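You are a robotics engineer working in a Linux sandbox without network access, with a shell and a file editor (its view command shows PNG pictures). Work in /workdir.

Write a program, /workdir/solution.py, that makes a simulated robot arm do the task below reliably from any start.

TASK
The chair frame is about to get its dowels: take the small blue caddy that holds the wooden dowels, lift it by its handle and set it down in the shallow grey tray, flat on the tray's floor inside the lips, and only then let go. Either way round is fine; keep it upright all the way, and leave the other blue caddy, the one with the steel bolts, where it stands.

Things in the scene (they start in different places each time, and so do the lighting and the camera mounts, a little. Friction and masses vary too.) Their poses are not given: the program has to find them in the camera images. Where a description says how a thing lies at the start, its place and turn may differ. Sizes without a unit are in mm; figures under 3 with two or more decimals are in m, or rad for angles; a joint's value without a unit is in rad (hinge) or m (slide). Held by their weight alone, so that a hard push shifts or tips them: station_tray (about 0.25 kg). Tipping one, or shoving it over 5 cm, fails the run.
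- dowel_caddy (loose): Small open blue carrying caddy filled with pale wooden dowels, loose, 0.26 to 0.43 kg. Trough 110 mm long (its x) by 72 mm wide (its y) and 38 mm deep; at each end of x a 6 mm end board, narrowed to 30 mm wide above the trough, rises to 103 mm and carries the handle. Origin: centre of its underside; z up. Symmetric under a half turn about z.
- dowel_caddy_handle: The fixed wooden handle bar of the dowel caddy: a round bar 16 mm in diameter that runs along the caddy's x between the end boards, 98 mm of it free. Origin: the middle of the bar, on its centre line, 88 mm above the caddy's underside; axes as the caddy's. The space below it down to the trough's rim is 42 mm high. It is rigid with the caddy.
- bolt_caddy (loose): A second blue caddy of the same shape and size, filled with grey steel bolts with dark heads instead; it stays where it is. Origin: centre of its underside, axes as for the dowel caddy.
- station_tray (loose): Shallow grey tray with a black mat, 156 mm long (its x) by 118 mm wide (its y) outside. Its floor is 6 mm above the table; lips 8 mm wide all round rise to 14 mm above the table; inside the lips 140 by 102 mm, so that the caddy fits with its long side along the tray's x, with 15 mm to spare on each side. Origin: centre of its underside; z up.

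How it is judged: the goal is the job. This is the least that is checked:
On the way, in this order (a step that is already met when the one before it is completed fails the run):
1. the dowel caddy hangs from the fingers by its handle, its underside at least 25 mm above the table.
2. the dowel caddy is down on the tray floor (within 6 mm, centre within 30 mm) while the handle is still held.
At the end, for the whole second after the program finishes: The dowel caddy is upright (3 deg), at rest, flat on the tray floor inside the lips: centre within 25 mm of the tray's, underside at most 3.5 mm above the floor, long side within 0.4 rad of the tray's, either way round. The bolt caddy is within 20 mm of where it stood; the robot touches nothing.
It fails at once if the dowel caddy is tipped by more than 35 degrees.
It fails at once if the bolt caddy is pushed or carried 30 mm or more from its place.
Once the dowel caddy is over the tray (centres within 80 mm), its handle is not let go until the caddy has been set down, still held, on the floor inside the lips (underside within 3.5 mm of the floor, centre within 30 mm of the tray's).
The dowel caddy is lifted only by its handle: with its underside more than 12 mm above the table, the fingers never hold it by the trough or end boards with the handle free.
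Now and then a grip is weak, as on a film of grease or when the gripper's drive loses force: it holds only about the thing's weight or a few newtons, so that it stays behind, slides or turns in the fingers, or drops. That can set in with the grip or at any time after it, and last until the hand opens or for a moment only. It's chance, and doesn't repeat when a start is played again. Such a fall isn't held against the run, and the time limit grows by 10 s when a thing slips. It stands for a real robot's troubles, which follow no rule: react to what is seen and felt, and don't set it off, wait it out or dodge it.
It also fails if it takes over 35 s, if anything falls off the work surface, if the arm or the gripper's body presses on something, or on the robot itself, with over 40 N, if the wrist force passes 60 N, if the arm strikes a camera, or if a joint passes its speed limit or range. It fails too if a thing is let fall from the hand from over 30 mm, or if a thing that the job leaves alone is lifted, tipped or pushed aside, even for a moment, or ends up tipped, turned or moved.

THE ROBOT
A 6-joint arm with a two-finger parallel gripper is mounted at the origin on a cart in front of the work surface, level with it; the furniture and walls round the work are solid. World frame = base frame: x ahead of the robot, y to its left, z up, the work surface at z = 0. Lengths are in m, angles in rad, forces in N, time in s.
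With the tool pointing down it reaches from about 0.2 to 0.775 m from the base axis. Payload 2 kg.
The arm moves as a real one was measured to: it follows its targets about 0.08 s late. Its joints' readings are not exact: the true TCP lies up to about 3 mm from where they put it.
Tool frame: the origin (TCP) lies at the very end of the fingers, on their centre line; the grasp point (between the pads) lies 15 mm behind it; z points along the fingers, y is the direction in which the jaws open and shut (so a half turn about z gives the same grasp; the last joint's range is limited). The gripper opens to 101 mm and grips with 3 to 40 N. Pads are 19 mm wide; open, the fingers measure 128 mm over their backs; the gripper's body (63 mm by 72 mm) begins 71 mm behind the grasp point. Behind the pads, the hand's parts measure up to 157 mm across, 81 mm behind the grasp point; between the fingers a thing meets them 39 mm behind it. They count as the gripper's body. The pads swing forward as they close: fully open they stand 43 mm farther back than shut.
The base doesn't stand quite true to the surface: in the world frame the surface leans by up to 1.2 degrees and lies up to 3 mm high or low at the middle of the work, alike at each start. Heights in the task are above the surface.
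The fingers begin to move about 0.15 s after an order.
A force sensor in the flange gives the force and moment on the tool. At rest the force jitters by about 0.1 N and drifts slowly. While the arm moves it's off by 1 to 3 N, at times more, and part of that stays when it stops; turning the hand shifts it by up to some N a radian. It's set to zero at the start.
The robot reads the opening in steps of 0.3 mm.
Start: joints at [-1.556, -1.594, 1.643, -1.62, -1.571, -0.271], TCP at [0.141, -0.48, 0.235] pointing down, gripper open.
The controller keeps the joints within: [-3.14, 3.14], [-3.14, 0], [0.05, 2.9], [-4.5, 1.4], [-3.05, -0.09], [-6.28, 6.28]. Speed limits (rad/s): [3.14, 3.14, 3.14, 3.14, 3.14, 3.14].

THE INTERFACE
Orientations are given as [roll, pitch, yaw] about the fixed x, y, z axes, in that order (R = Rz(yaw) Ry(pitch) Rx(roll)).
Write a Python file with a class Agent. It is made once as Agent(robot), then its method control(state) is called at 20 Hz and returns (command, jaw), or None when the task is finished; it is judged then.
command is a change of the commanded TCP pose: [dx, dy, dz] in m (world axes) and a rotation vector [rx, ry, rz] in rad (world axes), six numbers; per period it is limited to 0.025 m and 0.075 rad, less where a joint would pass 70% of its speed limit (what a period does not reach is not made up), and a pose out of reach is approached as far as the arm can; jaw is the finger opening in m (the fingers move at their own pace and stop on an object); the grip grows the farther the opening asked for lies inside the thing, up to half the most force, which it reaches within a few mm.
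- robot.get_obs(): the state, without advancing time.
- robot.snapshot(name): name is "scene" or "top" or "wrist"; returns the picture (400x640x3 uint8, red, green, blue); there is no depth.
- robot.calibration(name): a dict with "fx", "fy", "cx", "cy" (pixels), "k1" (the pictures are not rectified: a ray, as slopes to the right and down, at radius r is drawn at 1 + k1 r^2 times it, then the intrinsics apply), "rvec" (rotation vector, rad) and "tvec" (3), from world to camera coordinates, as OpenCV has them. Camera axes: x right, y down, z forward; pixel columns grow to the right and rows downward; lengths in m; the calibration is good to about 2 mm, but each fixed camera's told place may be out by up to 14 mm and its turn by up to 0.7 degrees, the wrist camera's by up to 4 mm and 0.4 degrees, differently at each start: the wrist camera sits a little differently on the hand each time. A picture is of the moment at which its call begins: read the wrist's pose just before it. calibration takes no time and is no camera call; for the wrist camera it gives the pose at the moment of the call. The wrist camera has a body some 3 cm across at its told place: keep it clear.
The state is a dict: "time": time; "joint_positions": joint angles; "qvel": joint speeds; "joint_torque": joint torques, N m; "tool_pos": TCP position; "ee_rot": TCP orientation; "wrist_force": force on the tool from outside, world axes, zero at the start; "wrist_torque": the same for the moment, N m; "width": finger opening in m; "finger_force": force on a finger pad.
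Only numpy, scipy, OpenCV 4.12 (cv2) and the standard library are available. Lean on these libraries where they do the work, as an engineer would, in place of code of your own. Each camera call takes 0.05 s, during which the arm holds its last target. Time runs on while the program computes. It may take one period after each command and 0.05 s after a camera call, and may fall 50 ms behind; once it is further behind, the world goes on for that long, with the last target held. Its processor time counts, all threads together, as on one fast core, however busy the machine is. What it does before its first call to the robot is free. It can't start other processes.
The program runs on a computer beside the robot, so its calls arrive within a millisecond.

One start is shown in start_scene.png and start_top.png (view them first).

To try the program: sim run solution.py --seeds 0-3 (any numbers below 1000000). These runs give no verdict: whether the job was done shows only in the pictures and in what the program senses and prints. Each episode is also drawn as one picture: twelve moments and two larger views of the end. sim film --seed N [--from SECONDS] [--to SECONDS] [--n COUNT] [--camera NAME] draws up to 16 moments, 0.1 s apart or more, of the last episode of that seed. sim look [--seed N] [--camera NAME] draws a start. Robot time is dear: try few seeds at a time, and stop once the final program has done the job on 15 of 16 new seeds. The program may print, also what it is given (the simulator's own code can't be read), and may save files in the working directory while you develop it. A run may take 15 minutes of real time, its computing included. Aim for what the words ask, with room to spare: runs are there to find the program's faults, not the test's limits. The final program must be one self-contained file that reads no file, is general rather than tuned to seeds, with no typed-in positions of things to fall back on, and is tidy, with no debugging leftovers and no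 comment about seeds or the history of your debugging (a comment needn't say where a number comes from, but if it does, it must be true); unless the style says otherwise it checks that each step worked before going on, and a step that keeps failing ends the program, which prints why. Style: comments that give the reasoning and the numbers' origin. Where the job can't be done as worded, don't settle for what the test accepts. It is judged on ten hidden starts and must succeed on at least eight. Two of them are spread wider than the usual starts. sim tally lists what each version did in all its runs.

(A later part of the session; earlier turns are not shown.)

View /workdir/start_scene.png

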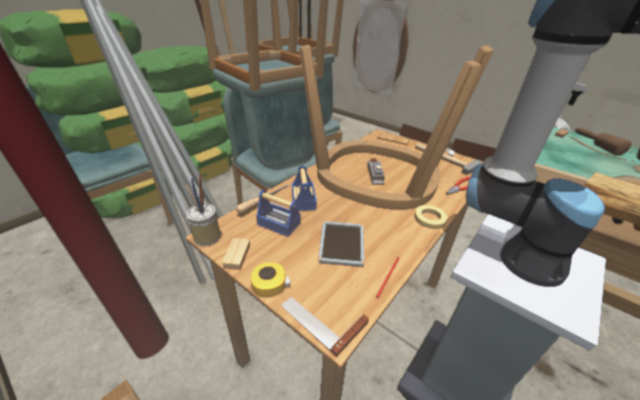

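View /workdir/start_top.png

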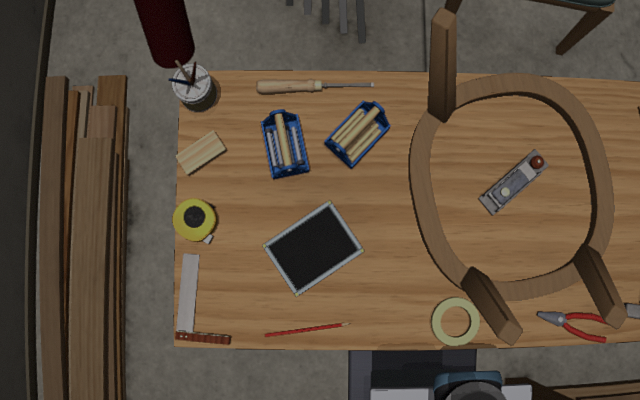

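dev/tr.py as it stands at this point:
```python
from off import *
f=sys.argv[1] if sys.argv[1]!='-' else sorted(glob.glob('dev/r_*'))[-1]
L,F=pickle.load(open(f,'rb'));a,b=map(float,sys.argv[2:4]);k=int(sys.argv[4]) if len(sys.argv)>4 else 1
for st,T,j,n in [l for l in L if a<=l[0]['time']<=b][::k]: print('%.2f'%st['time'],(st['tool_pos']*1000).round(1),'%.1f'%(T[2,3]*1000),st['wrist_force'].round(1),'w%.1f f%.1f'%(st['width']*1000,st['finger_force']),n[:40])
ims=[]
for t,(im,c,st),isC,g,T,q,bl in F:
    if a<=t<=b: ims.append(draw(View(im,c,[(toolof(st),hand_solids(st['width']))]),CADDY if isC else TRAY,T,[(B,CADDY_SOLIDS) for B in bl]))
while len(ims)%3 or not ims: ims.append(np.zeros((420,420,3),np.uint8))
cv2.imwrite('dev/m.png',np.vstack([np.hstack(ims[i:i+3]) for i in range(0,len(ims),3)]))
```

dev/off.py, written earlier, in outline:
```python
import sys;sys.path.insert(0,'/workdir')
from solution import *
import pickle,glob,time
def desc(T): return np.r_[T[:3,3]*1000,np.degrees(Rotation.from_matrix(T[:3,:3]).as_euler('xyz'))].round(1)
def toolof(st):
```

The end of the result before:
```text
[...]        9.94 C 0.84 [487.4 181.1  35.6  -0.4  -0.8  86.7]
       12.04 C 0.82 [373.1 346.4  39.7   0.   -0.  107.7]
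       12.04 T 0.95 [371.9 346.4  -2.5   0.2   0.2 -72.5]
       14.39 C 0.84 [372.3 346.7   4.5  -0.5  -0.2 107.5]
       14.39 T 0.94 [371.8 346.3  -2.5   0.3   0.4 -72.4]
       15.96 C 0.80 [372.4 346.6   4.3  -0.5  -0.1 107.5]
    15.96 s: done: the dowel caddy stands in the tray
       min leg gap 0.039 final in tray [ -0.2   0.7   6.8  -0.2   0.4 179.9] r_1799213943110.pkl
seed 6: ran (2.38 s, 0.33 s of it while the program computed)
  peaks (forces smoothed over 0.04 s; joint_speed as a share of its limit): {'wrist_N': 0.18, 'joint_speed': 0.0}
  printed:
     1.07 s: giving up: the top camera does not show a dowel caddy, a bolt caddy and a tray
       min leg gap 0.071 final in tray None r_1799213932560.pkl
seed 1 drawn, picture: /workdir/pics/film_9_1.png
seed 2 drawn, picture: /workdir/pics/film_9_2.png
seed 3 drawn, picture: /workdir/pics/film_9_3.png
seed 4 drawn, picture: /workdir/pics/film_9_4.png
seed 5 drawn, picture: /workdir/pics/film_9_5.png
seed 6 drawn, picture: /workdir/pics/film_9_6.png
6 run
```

```bash
cd /workdir; python3 dev/tr.py dev/r_1799213948357.pkl 7.9 9.6; python3 dev/tr.py dev/r_1799213934766.pkl 4 9.4 100
python3 - <<'E'
import sys;sys.path.insert(0,'dev')
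from off import *
S,L=pickle.load(open(sorted(glob.glob('dev/q_*'))[-1],'rb'))
ims=[]
for i in range(1,9):
    im=cv2.imread(f'pics/look_{i}.png')[...,::-1];v=View(im,S[0][1]);th=find_things(v)
    print(i,th and [desc(T)[[0,1,5]] for T in th],th and [v.wood_share(T) for T in th[:2]],np.percentile(v.blue[90:320,230:410],[25,50]))
im=cv2.imread(f'pics/look_6.png')[...,::-1];v=View(im,S[0][1]);print(im[255,345],v.blue[245:265,335:355].mean(),im[200,300])
E
```

View /workdir/dev/m.png

```text
7.92 [555. 359.  74.] 73.9 [-2.  -1.5  0. ] w50.0 f0.0 grasp/wait
7.97 [555.  359.   73.9] 73.9 [-1.8 -0.9 -0.2] w50.0 f0.0 grasp/set_jaw/wait
8.03 [555.  359.   73.9] 73.9 [-1.8 -1.1  0.4] w50.0 f0.0 grasp/set_jaw/wait
8.07 [555.  359.   73.9] 73.9 [-1.8 -1.2  0.1] w50.0 f0.0 grasp/set_jaw/wait
8.12 [555.  359.   73.9] 73.9 [-1.7 -1.3  0.1] w50.0 f0.0 grasp/set_jaw/wait
8.18 [555. 359.  74.] 73.9 [-1.8 -1.2 -0.3] w44.9 f0.0 grasp/set_jaw/wait
8.22 [555. 359.  74.] 73.9 [-1.9 -1.2 -0.2] w38.6 f0.0 grasp/set_jaw/wait
8.28 [555.  359.   73.9] 73.9 [-2.1 -1.2 -0.2] w32.4 f0.0 grasp/set_jaw/wait
8.32 [555.  359.   73.9] 73.9 [-2.  -1.2 -0.4] w25.8 f0.0 grasp/set_jaw/wait
8.38 [555.  359.   73.9] 73.9 [-2.  -1.2 -0.2] w19.6 f0.0 grasp/set_jaw/wait
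8.43 [555.1 359.   74. ] 73.9 [-4.1 -0.5  4.9] w13.9 f19.2 grasp/set_jaw/wait
8.47 [555.1 359.   74. ] 74.0 [-1.7 -1.5  0.9] w13.9 f17.8 lift/move/follow
8.53 [555.1 359.   74. ] 74.4 [-1.5 -1.4  0.7] w13.9 f17.8 lift/move/follow
8.57 [555.1 359.   74.1] 75.6 [-1.2 -1.4 -0.8] w13.9 f17.7 lift/move/follow
8.62 [555.  359.   74.2] 77.7 [-1.7 -1.  -2.7] w13.9 f17.4 lift/move/follow
8.68 [554.9 358.9  75. ] 80.9 [-1.8 -1.1 -3.1] w13.9 f17.4 lift/move/follow
8.72 [554.9 358.9  76.5] 85.0 [-1.6 -1.  -3.9] w13.9 f17.5 lift/move/follow
8.78 [554.8 358.9  79.1] 89.8 [-2.2 -0.8 -4.4] w13.9 f17.5 lift/move/follow
8.82 [554.8 358.9  82.7] 95.0 [-2.6 -1.1 -4.7] w13.6 f17.5 lift/move/follow
8.88 [554.8 358.9  87.1] 100.3 [-2.5 -1.7 -4.3] w13.6 f17.5 lift/move/follow
8.93 [554.9 359.   92.1] 105.1 [-1.5 -2.1 -1.2] w13.1 f16.7 lift/move/follow
8.97 [555.4 358.8  97.9] 105.1 [ 2.8 -3.9 18.6] w8.0 f16.7 back_off/set_jaw/wait
9.03 [555.5 359.1 102.9] 105.1 [-1.6 -0.8  0.5] w4.0 f0.0 back_off/set_jaw/wait
9.07 [555.4 359.1 104.9] 105.1 [-2.  -0.6 -0. ] w4.0 f0.0 back_off/set_jaw/wait
9.12 [555.2 359.1 105.3] 105.1 [-2.  -1.3 -0.6] w4.0 f0.0 back_off/set_jaw/wait
9.18 [555.1 359.  105.2] 105.1 [-2.2 -1.1 -0.5] w9.1 f0.0 back_off/set_jaw/wait
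9.22 [555.1 359.  105.2] 105.1 [-2.1 -1.1 -0.7] w15.3 f0.0 back_off/set_jaw/wait
9.28 [555.1 359.  105.1] 105.1 [-2.5 -1.3 -0.7] w21.6 f0.0 back_off/set_jaw/wait
9.32 [555.  359.  105.1] 105.1 [-2.5 -1.1 -0.4] w28.1 f0.0 back_off/set_jaw/wait
9.38 [555.  359.  105.1] 105.1 [-2.2 -1.  -0.5] w34.4 f0.0 back_off/set_jaw/wait
9.43 [555.  359.  105.1] 105.1 [-2.5 -1.1 -0.3] w40.9 f0.0 back_off/set_jaw/wait
9.47 [555.  359.  105.1] 105.1 [-2.4 -1.2 -0.4] w47.1 f0.0 back_off/set_jaw/wait
9.53 [555.  359.  105.1] 105.1 [-2.3 -1.4 -0.6] w50.0 f0.0 back_off/set_jaw/wait
9.57 [555.  359.  105.1] 105.2 [-2.3 -1.1 -0.5] w50.0 f0.0 back_off/move/follow
4.00 [453.1 233.7 482.5] 448.9 [0.3 4.9 1. ] w100.0 f0.0 survey/move/follow
1 [array([658.6, 317.4,  78. ]), array([631.6, 195.9, -12. ]), array([449.9, 308.9, -36. ])] [np.float64(1.0), np.float64(0.1)] [-0.3143 -0.2978]
2 [array([542.7, 322.7, -12. ]), array([638.3, 191.4, -24. ]), array([396.9, 215.7, -84. ])] [np.float64(1.0), np.float64(0.011111111111111112)] [-0.2982 -0.2821]
3 [array([582.3, 369. ,  66. ]), array([632.8, 197.1, -18. ]), array([439.4, 201.3, -54. ])] [np.float64(1.0), np.float64(0.0)] [-0.2864 -0.2703]
4 [array([607.2, 368.9, -24. ]), array([581.6, 226.5,  -6. ]), array([443.7, 364.8, -84. ])] [np.float64(1.0), np.float64(0.011111111111111112)] [-0.2911 -0.2742]
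5 [array([504.1, 193.8, -90. ]), array([608.6, 349.3, -42. ]), array([385.1, 360.1, -72. ])] [np.float64(0.9888888888888889), np.float64(0.1)] [-0.3113 -0.2946]
6 None None [-0.2913 -0.2762]
7 [array([646.5, 372.2, -12. ]), array([632.4, 214.9, -18. ]), array([469.2, 327.4, -72. ])] [np.float64(1.0), np.float64(0.05555555555555555)] [-0.3011 -0.285 ]
8 [array([570.7, 215.8,  42. ]), array([639.2, 378.4,  -6. ]), array([437.9, 306.8, -42. ])] [np.float64(1.0), np.float64(0.07777777777777778)] [-0.319  -0.3012]
[43 37 33] -0.12328461 [121  92  63]
```

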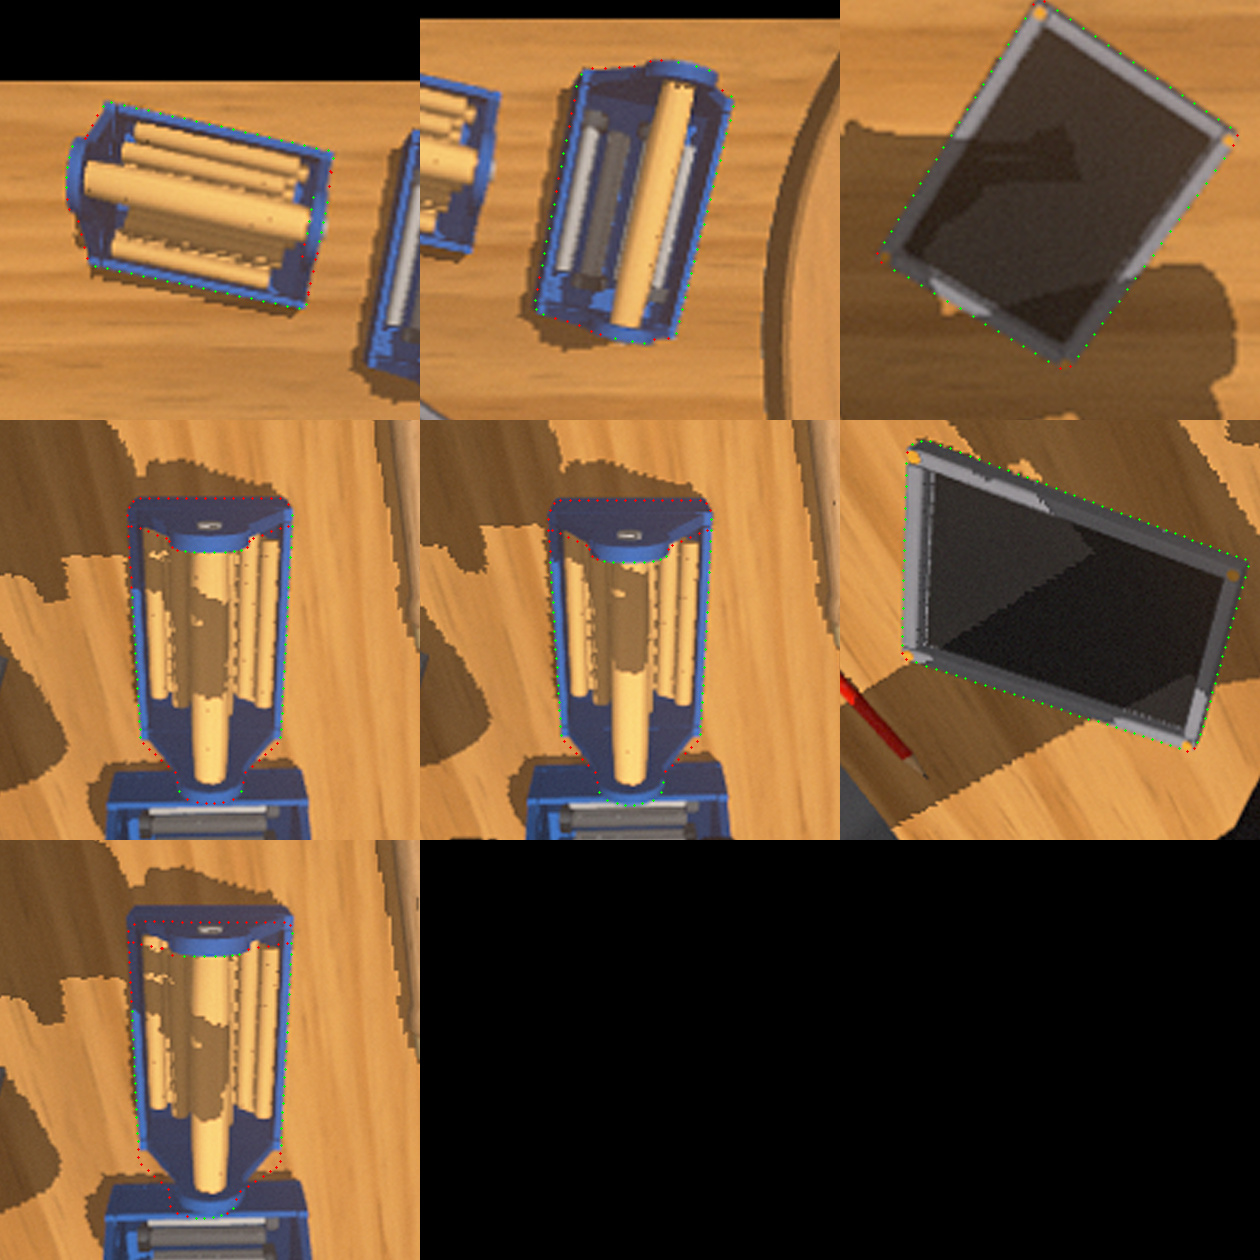

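```bash
cd /workdir; cat > dev/col.py <<'E'
from off import *
for f in sorted(glob.glob('dev/r_*')):
    L,F=pickle.load(open(f,'rb'));print(f)
    for t,(im,c,st),isC,g,T,q,bl in F[:7]:
        v=View(im,c,[(toolof(st),hand_solids(st['width']))]);sh=CADDY if isC else TRAY
        p,px,n=v.outline(sh,T,[(B,CADDY_SOLIDS) for B in bl])
        if len(p)<5: continue
        s=lambda d:cv2.remap(v.blue,(px+d*n).astype(np.float32)[None],None,cv2.INTER_LINEAR)[0]
        b=v.blue[:240]
        print('  ','CT'[not isC],np.percentile(s(-1.7),[15,50,85]).round(2),np.percentile(s(2.5),[15,50,85]).round(2),'| wood',np.median(b[b<-.15]).round(2),'blue',np.percentile(b[b>.12],[25,50,75]).round(2),'dark',np.median(v.rgb[350:390,290:340].reshape(-1,3),0))
S,L=pickle.load(open(sorted(glob.glob('dev/q_*'))[-1],'rb'))
ims=[]
for i in range(1,9):
    im=cv2.imread(f'pics/look_{i}.png')[...,::-1];v=View(im,S[0][1]);ims.append(np.clip(128+v.blue[40:360,160:480]*300,0,255).astype(np.uint8))
cv2.imwrite('dev/m.png',np.vstack([np.hstack(ims[:4]),np.hstack(ims[4:])]))
E
python3 dev/col.py
```

View /workdir/dev/m.png

```text
dev/r_1799213889538.pkl
   C [0.58 0.63 0.66] [-0.43 -0.4  -0.36] | wood -0.39 blue [0.52 0.59 0.63] dark [10. 11. 12.]
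   C [0.57 0.61 0.64] [-0.43 -0.4  -0.38] | wood -0.39 blue [0.52 0.59 0.63] dark [10. 11. 12.]
   T [0.04 0.04 0.05] [-0.45 -0.42 -0.39] | wood -0.39 blue [0.52 0.59 0.63] dark [10. 11. 12.]
   C [0.6  0.62 0.64] [-0.44 -0.4  -0.25] | wood -0.4 blue [0.49 0.56 0.61] dark [13. 13. 14.]
   C [0.6  0.63 0.65] [-0.43 -0.4  -0.32] | wood -0.41 blue [0.53 0.58 0.62] dark [10. 11. 12.]
   C [0.57 0.61 0.64] [-0.32 -0.01  0.04] | wood -0.41 blue [0.53 0.58 0.61] dark [11. 11. 12.]
   T [0.04 0.05 0.05] [-0.45 -0.42 -0.39] | wood -0.41 blue [0.53 0.58 0.61] dark [11. 11. 12.]
dev/r_1799213928688.pkl
   C [0.56 0.61 0.65] [-0.46 -0.42 -0.35] | wood -0.42 blue [0.48 0.57 0.62] dark [ 9.  9. 10.]
   C [0.57 0.61 0.64] [-0.45 -0.43 -0.35] | wood -0.42 blue [0.48 0.57 0.62] dark [ 9.  9. 10.]
   T [0.03 0.04 0.05] [-0.45 -0.44 -0.42] | wood -0.42 blue [0.48 0.57 0.62] dark [ 9.  9. 10.]
   C [0.56 0.61 0.63] [-0.46 -0.43 -0.41] | wood -0.42 blue [0.47 0.56 0.61] dark [10. 10. 11.]
   C [0.55 0.61 0.63] [-0.45 -0.42 -0.28] | wood -0.42 blue [0.5  0.57 0.6 ] dark [11. 11. 12.]
   C [0.52 0.58 0.61] [-0.05 -0.01  0.03] | wood -0.42 blue [0.47 0.54 0.6 ] dark [7. 8. 8.]
   T [0.03 0.04 0.04] [-0.45 -0.42 -0.41] | wood -0.42 blue [0.47 0.54 0.6 ] dark [7. 8. 8.]
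dev/r_1799213928975.pkl
   C [0.45 0.55 0.6 ] [-0.46 -0.44 -0.41] | wood -0.42 blue [0.28 0.41 0.51] dark [11. 11. 12.]
   C [0.4  0.49 0.52] [-0.45 -0.43 -0.41] | wood -0.42 blue [0.28 0.41 0.51] dark [12. 12. 12.]
   T [0.02 0.03 0.03] [-0.44 -0.42 -0.41] | wood -0.42 blue [0.28 0.42 0.51] dark [12. 11. 12.]
   C [0.33 0.49 0.52] [-0.45 -0.42 -0.4 ] | wood -0.41 blue [0.25 0.36 0.48] dark [13. 12. 12.]
   C [0.28 0.42 0.52] [-0.43 -0.41 -0.33] | wood -0.42 blue [0.22 0.28 0.41] dark [11. 10. 11.]
   C [0.36 0.42 0.54] [-0.33 -0.06  0.01] | wood -0.44 blue [0.36 0.44 0.56] dark [9. 9. 9.]
   T [0.02 0.03 0.03] [-0.45 -0.42 -0.41] | wood -0.44 blue [0.36 0.44 0.56] dark [9. 9. 9.]
dev/r_1799213932560.pkl
dev/r_1799213934766.pkl
   C [0.23 0.35 0.36] [-0.48 -0.45 -0.42] | wood -0.45 blue [0.16 0.29 0.35] dark [13. 13. 13.]
   C [0.24 0.33 0.37] [-0.47 -0.45 -0.41] | wood -0.45 blue [0.16 0.29 0.35] dark [13. 13. 13.]
   T [-0.05 -0.02 -0.01] [-0.48 -0.44 -0.42] | wood -0.45 blue [0.16 0.29 0.35] dark [13. 13. 13.]
   C [0.09 0.3  0.4 ] [-0.46 -0.43 -0.06] | wood -0.43 blue [0.17 0.23 0.33] dark [13. 14. 14.]
   C [0.08 0.33 0.41] [-0.46 -0.44 -0.06] | wood -0.43 blue [0.17 0.24 0.34] dark [14. 14. 14.]
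   T [-0.03  0.    0.01] [-0.47 -0.45 -0.42] | wood -0.43 blue [0.17 0.24 0.34] dark [14. 14. 14.]
   C [-0.1   0.32  0.39] [-0.45 -0.39  0.13] | wood -0.43 blue [0.17 0.23 0.33] dark [13. 14. 14.]
dev/r_1799213943110.pkl
   C [0.56 0.6  0.63] [-0.46 -0.43 -0.35] | wood -0.42 blue [0.51 0.58 0.61] dark [ 9.5  9.  10. ]
   C [0.58 0.6  0.62] [-0.48 -0.44 -0.42] | wood -0.42 blue [0.51 0.58 0.61] dark [10.  9. 10.]
   T [0.   0.01 0.02] [-0.45 -0.43 -0.4 ] | wood -0.42 blue [0.51 0.58 0.61] dark [10.  9. 10.]
   C [0.53 0.59 0.62] [-0.45 -0.42 -0.34] | wood -0.43 blue [0.15 0.5  0.57] dark [ 9.  9. 10.]
   C [0.52 0.58 0.61] [-0.45 -0.42 -0.33] | wood -0.42 blue [0.49 0.53 0.57] dark [11. 11. 12.]
   C [0.5  0.57 0.61] [-0.35 -0.06  0.01] | wood -0.43 blue [0.5  0.53 0.57] dark [11. 10. 11.]
   T [0.   0.01 0.02] [-0.46 -0.44 -0.41] | wood -0.43 blue [0.5  0.53 0.57] dark [11. 10. 11.]
dev/r_1799213948357.pkl
   C [0.56 0.6  0.62] [-0.44 -0.41 -0.3 ] | wood -0.4 blue [0.49 0.57 0.61] dark [13. 14. 16.]
   C [0.59 0.61 0.62] [-0.45 -0.42 -0.4 ] | wood -0.4 blue [0.49 0.57 0.61] dark [14. 13. 16.]
   T [0.01 0.02 0.02] [-0.43 -0.4  -0.37] | wood -0.4 blue [0.49 0.57 0.61] dark [14. 14. 16.]
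   C [0.5  0.57 0.61] [-0.45 -0.4  -0.31] | wood -0.4 blue [0.48 0.52 0.56] dark [15. 15. 17.]
   C [0.5  0.56 0.61] [-0.45 -0.4  -0.31] | wood -0.4 blue [0.48 0.52 0.56] dark [15. 15. 17.]
   T [-0.42 -0.41 -0.24] [-0.42 -0.39 -0.39] | wood -0.4 blue [0.48 0.52 0.56] dark [15. 15. 17.]
   C [0.51 0.57 0.62] [-0.45 -0.4  -0.31] | wood -0.4 blue [0.48 0.52 0.56] dark [15. 15. 17.]
```

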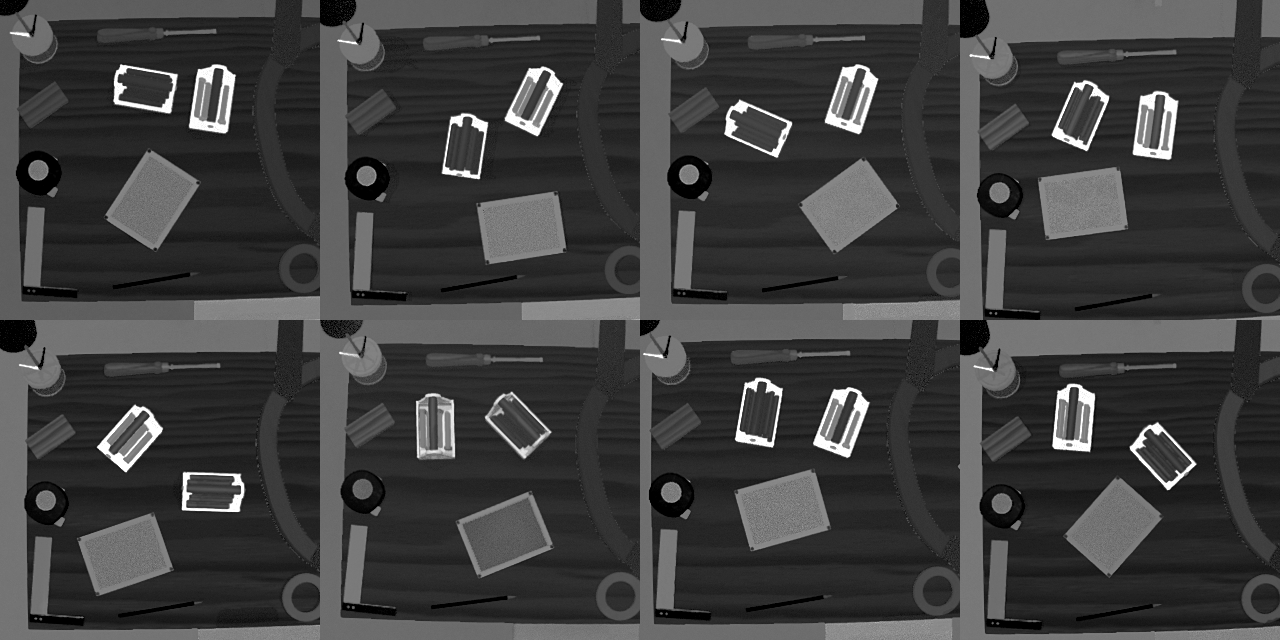

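```bash
cd /workdir; python3 - <<'E'
import sys;sys.path.insert(0,'dev')
from off import *
L,F=pickle.load(open('dev/r_1799213934766.pkl','rb'))
ims=[]
for k in (0,3,4,8):
    t,(im,c,st),isC,g,T,q,bl=F[k];v=View(im,c)
    if k==3:
        u,w=v.project(apply(T,(0,0,.03)))[0].astype(int)
        for y in list(range(w-70,w-35,2))+list(range(w+25,w+70,3)): print(y,im[y,u+12],v.blue[y,u+12].round(2))
    ims.append(np.hstack([im[...,::-1],cv2.cvtColor(np.clip(128+v.blue*300,0,255).astype(np.uint8),8)]))
cv2.imwrite('dev/m.png',np.vstack(ims))
E
```

View /workdir/dev/m.png

```text
42 [211 141  72] -0.47
44 [211 141  72] -0.47
46 [179 120  60] -0.48
48 [118  80  45] -0.42
50 [117  79  39] -0.47
52 [117  78  38] -0.48
54 [94 74 72] -0.12
56 [70 64 85] 0.09
58 [70 64 83] 0.08
60 [69 64 84] 0.09
62 [70 63 84] 0.09
64 [72 67 83] 0.07
66 [71 65 86] 0.09
68 [74 67 87] 0.08
70 [74 71 95] 0.12
72 [ 82 108 170] 0.34
74 [ 79 103 161] 0.33
76 [ 79 102 161] 0.33
137 [224 165  96] -0.39
140 [186 140  89] -0.34
143 [64 64 96] 0.19
146 [70 68 94] 0.14
149 [69 65 89] 0.12
152 [68 69 91] 0.14
155 [70 66 87] 0.1
158 [65 62 83] 0.11
161 [68 66 89] 0.13
164 [70 66 89] 0.11
167 [66 63 85] 0.12
170 [67 67 88] 0.13
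173 [64 64 87] 0.14
176 [66 66 90] 0.14
179 [64 66 90] 0.16
```

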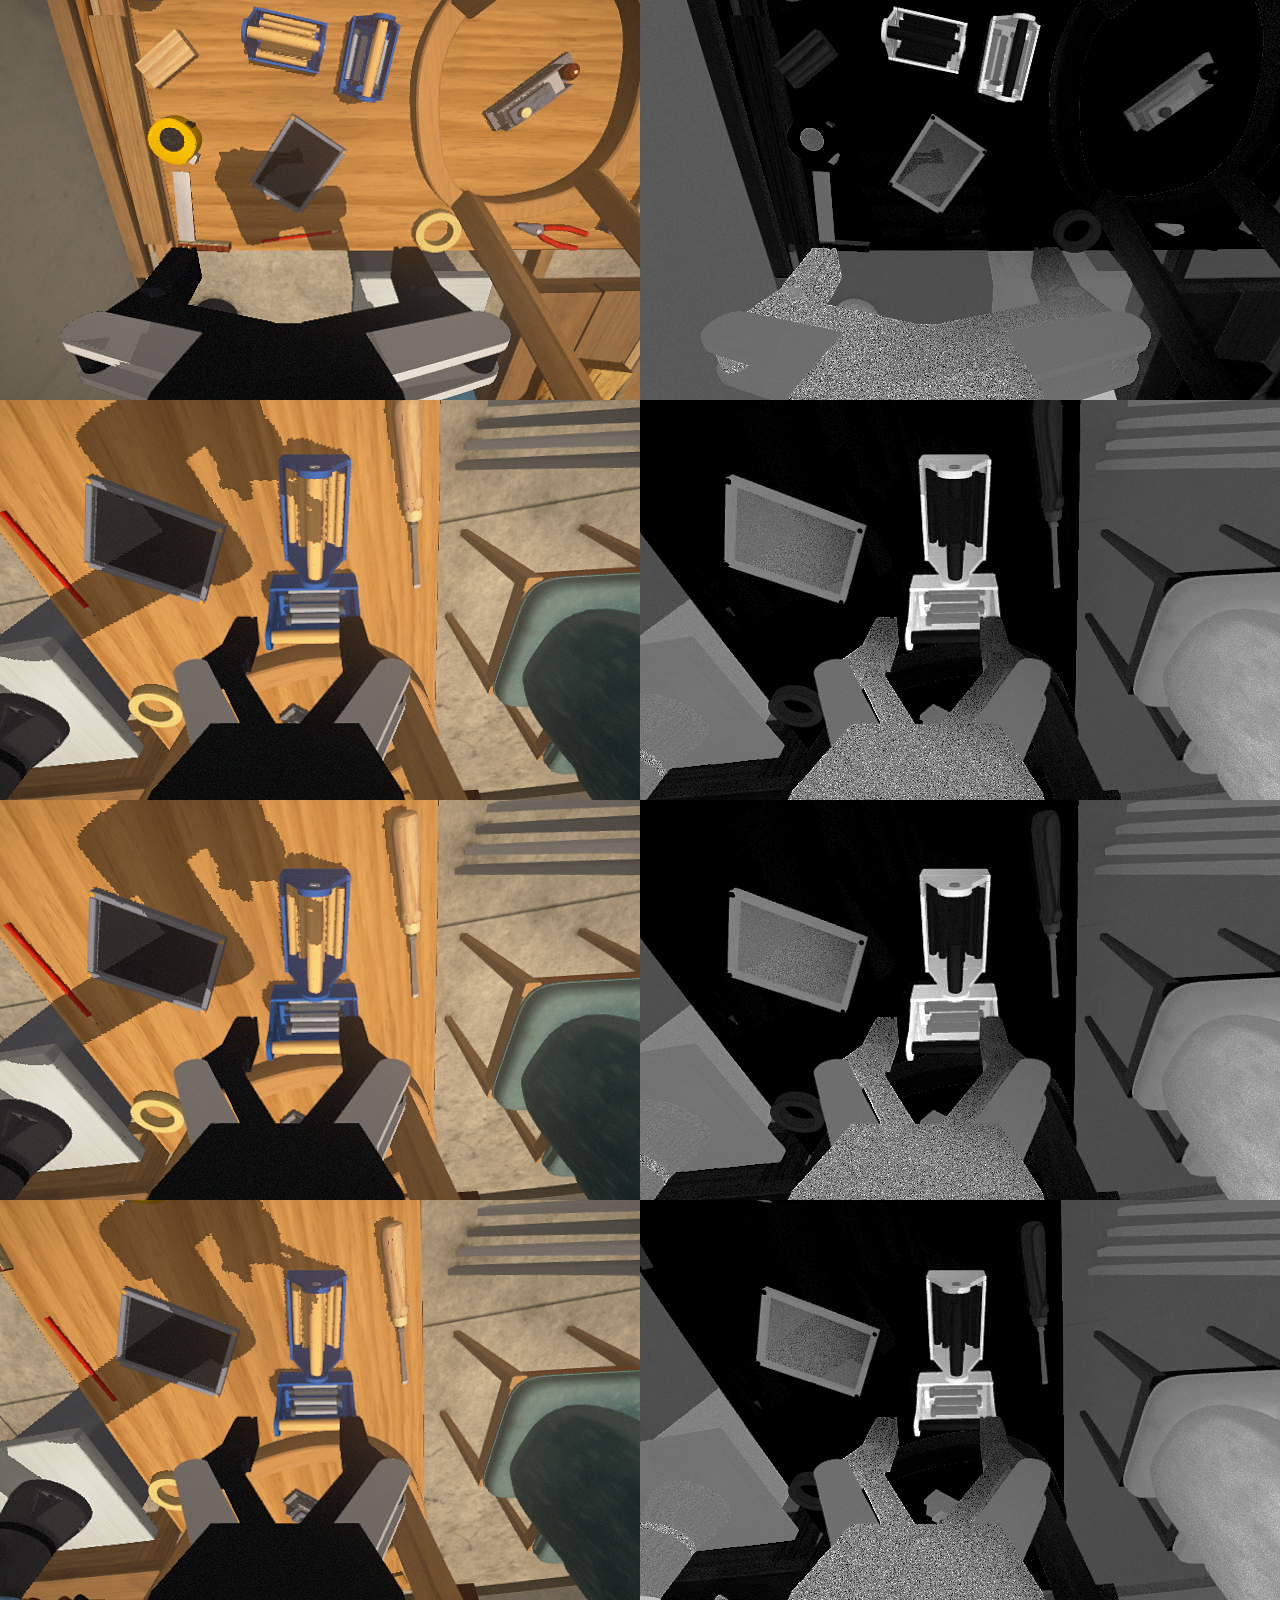

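```bash
cd /workdir; python3 - <<'E'
import sys;sys.path.insert(0,'dev')
from off import *
def f2(im):
    r,g,b=np.moveaxis(im.astype(np.float32),-1,0);return (b-1.5*g+.5*r)/(b+g+30)
show=lambda x:np.clip(128+x*800,0,255).astype(np.uint8)
L,F=pickle.load(open('dev/r_1799213934766.pkl','rb'))
L,G=pickle.load(open('dev/r_1799213928975.pkl','rb'))
ims=[show(f2(cv2.imread(f'pics/look_{i}.png')[...,::-1]))[40:360,160:480] for i in range(1,9)]
w=[show(f2(x[1][0])) for x in (F[0],F[3],G[4],G[7])]
cv2.imwrite('dev/m.png',np.vstack([np.hstack(ims[:4]),np.hstack(ims[4:]),np.hstack(w[:2]),np.hstack(w[2:])]))
for f in sorted(glob.glob('dev/r_*')):
    L,F=pickle.load(open(f,'rb'));print(f)
    for t,(im,c,st),isC,g,T,q,bl in F[2:7]:
        v=View(im,c,[(toolof(st),hand_solids(st['width']))]);sh=CADDY if isC else TRAY
        p,px,n=v.outline(sh,T,[(B,CADDY_SOLIDS) for B in bl])
        if len(p)<5: continue
        s=lambda d:cv2.remap(f2(im),(px+d*n).astype(np.float32)[None],None,cv2.INTER_LINEAR)[0]
        print('  ','CT'[not isC],np.percentile(s(-1.7),[15,50,85]).round(3),np.percentile(s(2.5),[15,50,85]).round(3))
for i in range(1,9):
    x=cv2.blur(f2(cv2.imread(f'pics/look_{i}.png')[...,::-1]),(3,3))[90:320,230:410];print(np.percentile(x,[5,25,50,65,80,85,95,99]).round(3))
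E
```

View /workdir/dev/m.png

```text
dev/r_1799213889538.pkl
   T [0.001 0.005 0.009] [-0.152 -0.141 -0.133]
   C [0.159 0.169 0.176] [-0.148 -0.139 -0.056]
   C [0.155 0.168 0.174] [-0.149 -0.137 -0.082]
   C [0.153 0.167 0.174] [-0.08   0.     0.026]
   T [0.001 0.006 0.011] [-0.152 -0.144 -0.137]
dev/r_1799213928688.pkl
   T [-0.014 -0.008 -0.003] [-0.155 -0.148 -0.141]
   C [0.156 0.173 0.182] [-0.154 -0.144 -0.117]
   C [0.158 0.172 0.184] [-0.153 -0.137 -0.081]
   C [0.139 0.164 0.176] [-0.018  0.008  0.052]
   T [-0.014 -0.008 -0.003] [-0.152 -0.144 -0.125]
dev/r_1799213928975.pkl
   T [0.003 0.01  0.013] [-0.167 -0.157 -0.136]
   C [0.146 0.157 0.163] [-0.16  -0.145 -0.122]
   C [0.142 0.153 0.16 ] [-0.159 -0.123 -0.1  ]
   C [0.131 0.148 0.153] [-0.087  0.006  0.031]
   T [0.004 0.01  0.015] [-0.153 -0.144 -0.132]
dev/r_1799213932560.pkl
dev/r_1799213934766.pkl
   T [0.005 0.013 0.018] [-0.148 -0.137 -0.12 ]
   C [0.121 0.153 0.165] [-0.156 -0.135 -0.001]
   C [0.117 0.155 0.163] [-0.155 -0.136 -0.005]
   T [0.009 0.017 0.024] [-0.155 -0.141 -0.115]
   C [-0.005  0.153  0.164] [-0.153 -0.129  0.127]
dev/r_1799213943110.pkl
   T [0.013 0.021 0.025] [-0.215 -0.205 -0.149]
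   C [0.134 0.154 0.165] [-0.185 -0.144 -0.109]
   C [0.136 0.15  0.159] [-0.201 -0.133 -0.107]
   C [0.135 0.15  0.161] [-0.132  0.004  0.033]
   T [0.012 0.021 0.029] [-0.194 -0.152 -0.139]
dev/r_1799213948357.pkl
   T [-0.004  0.006  0.01 ] [-0.158 -0.134 -0.11 ]
   C [0.138 0.154 0.165] [-0.16  -0.146 -0.105]
   C [0.128 0.154 0.167] [-0.161 -0.147 -0.104]
   T [-0.153 -0.145 -0.08 ] [-0.165 -0.156 -0.152]
   C [0.132 0.153 0.167] [-0.16  -0.147 -0.102]
[-0.092 -0.09  -0.088 -0.086 -0.019 -0.009  0.061  0.127]
[-0.088 -0.086 -0.084 -0.082 -0.03   0.002  0.053  0.148]
[-0.08  -0.077 -0.076 -0.074 -0.018 -0.002  0.082  0.154]
[-0.091 -0.089 -0.087 -0.085 -0.013  0.011  0.064  0.127]
[-0.091 -0.086 -0.084 -0.083 -0.035  0.008  0.045  0.148]
[-0.082 -0.079 -0.077 -0.075 -0.02  -0.005  0.051  0.135]
[-0.087 -0.084 -0.082 -0.081 -0.013 -0.001  0.077  0.15 ]
[-0.094 -0.089 -0.087 -0.085 -0.028 -0.006  0.043  0.125]
```

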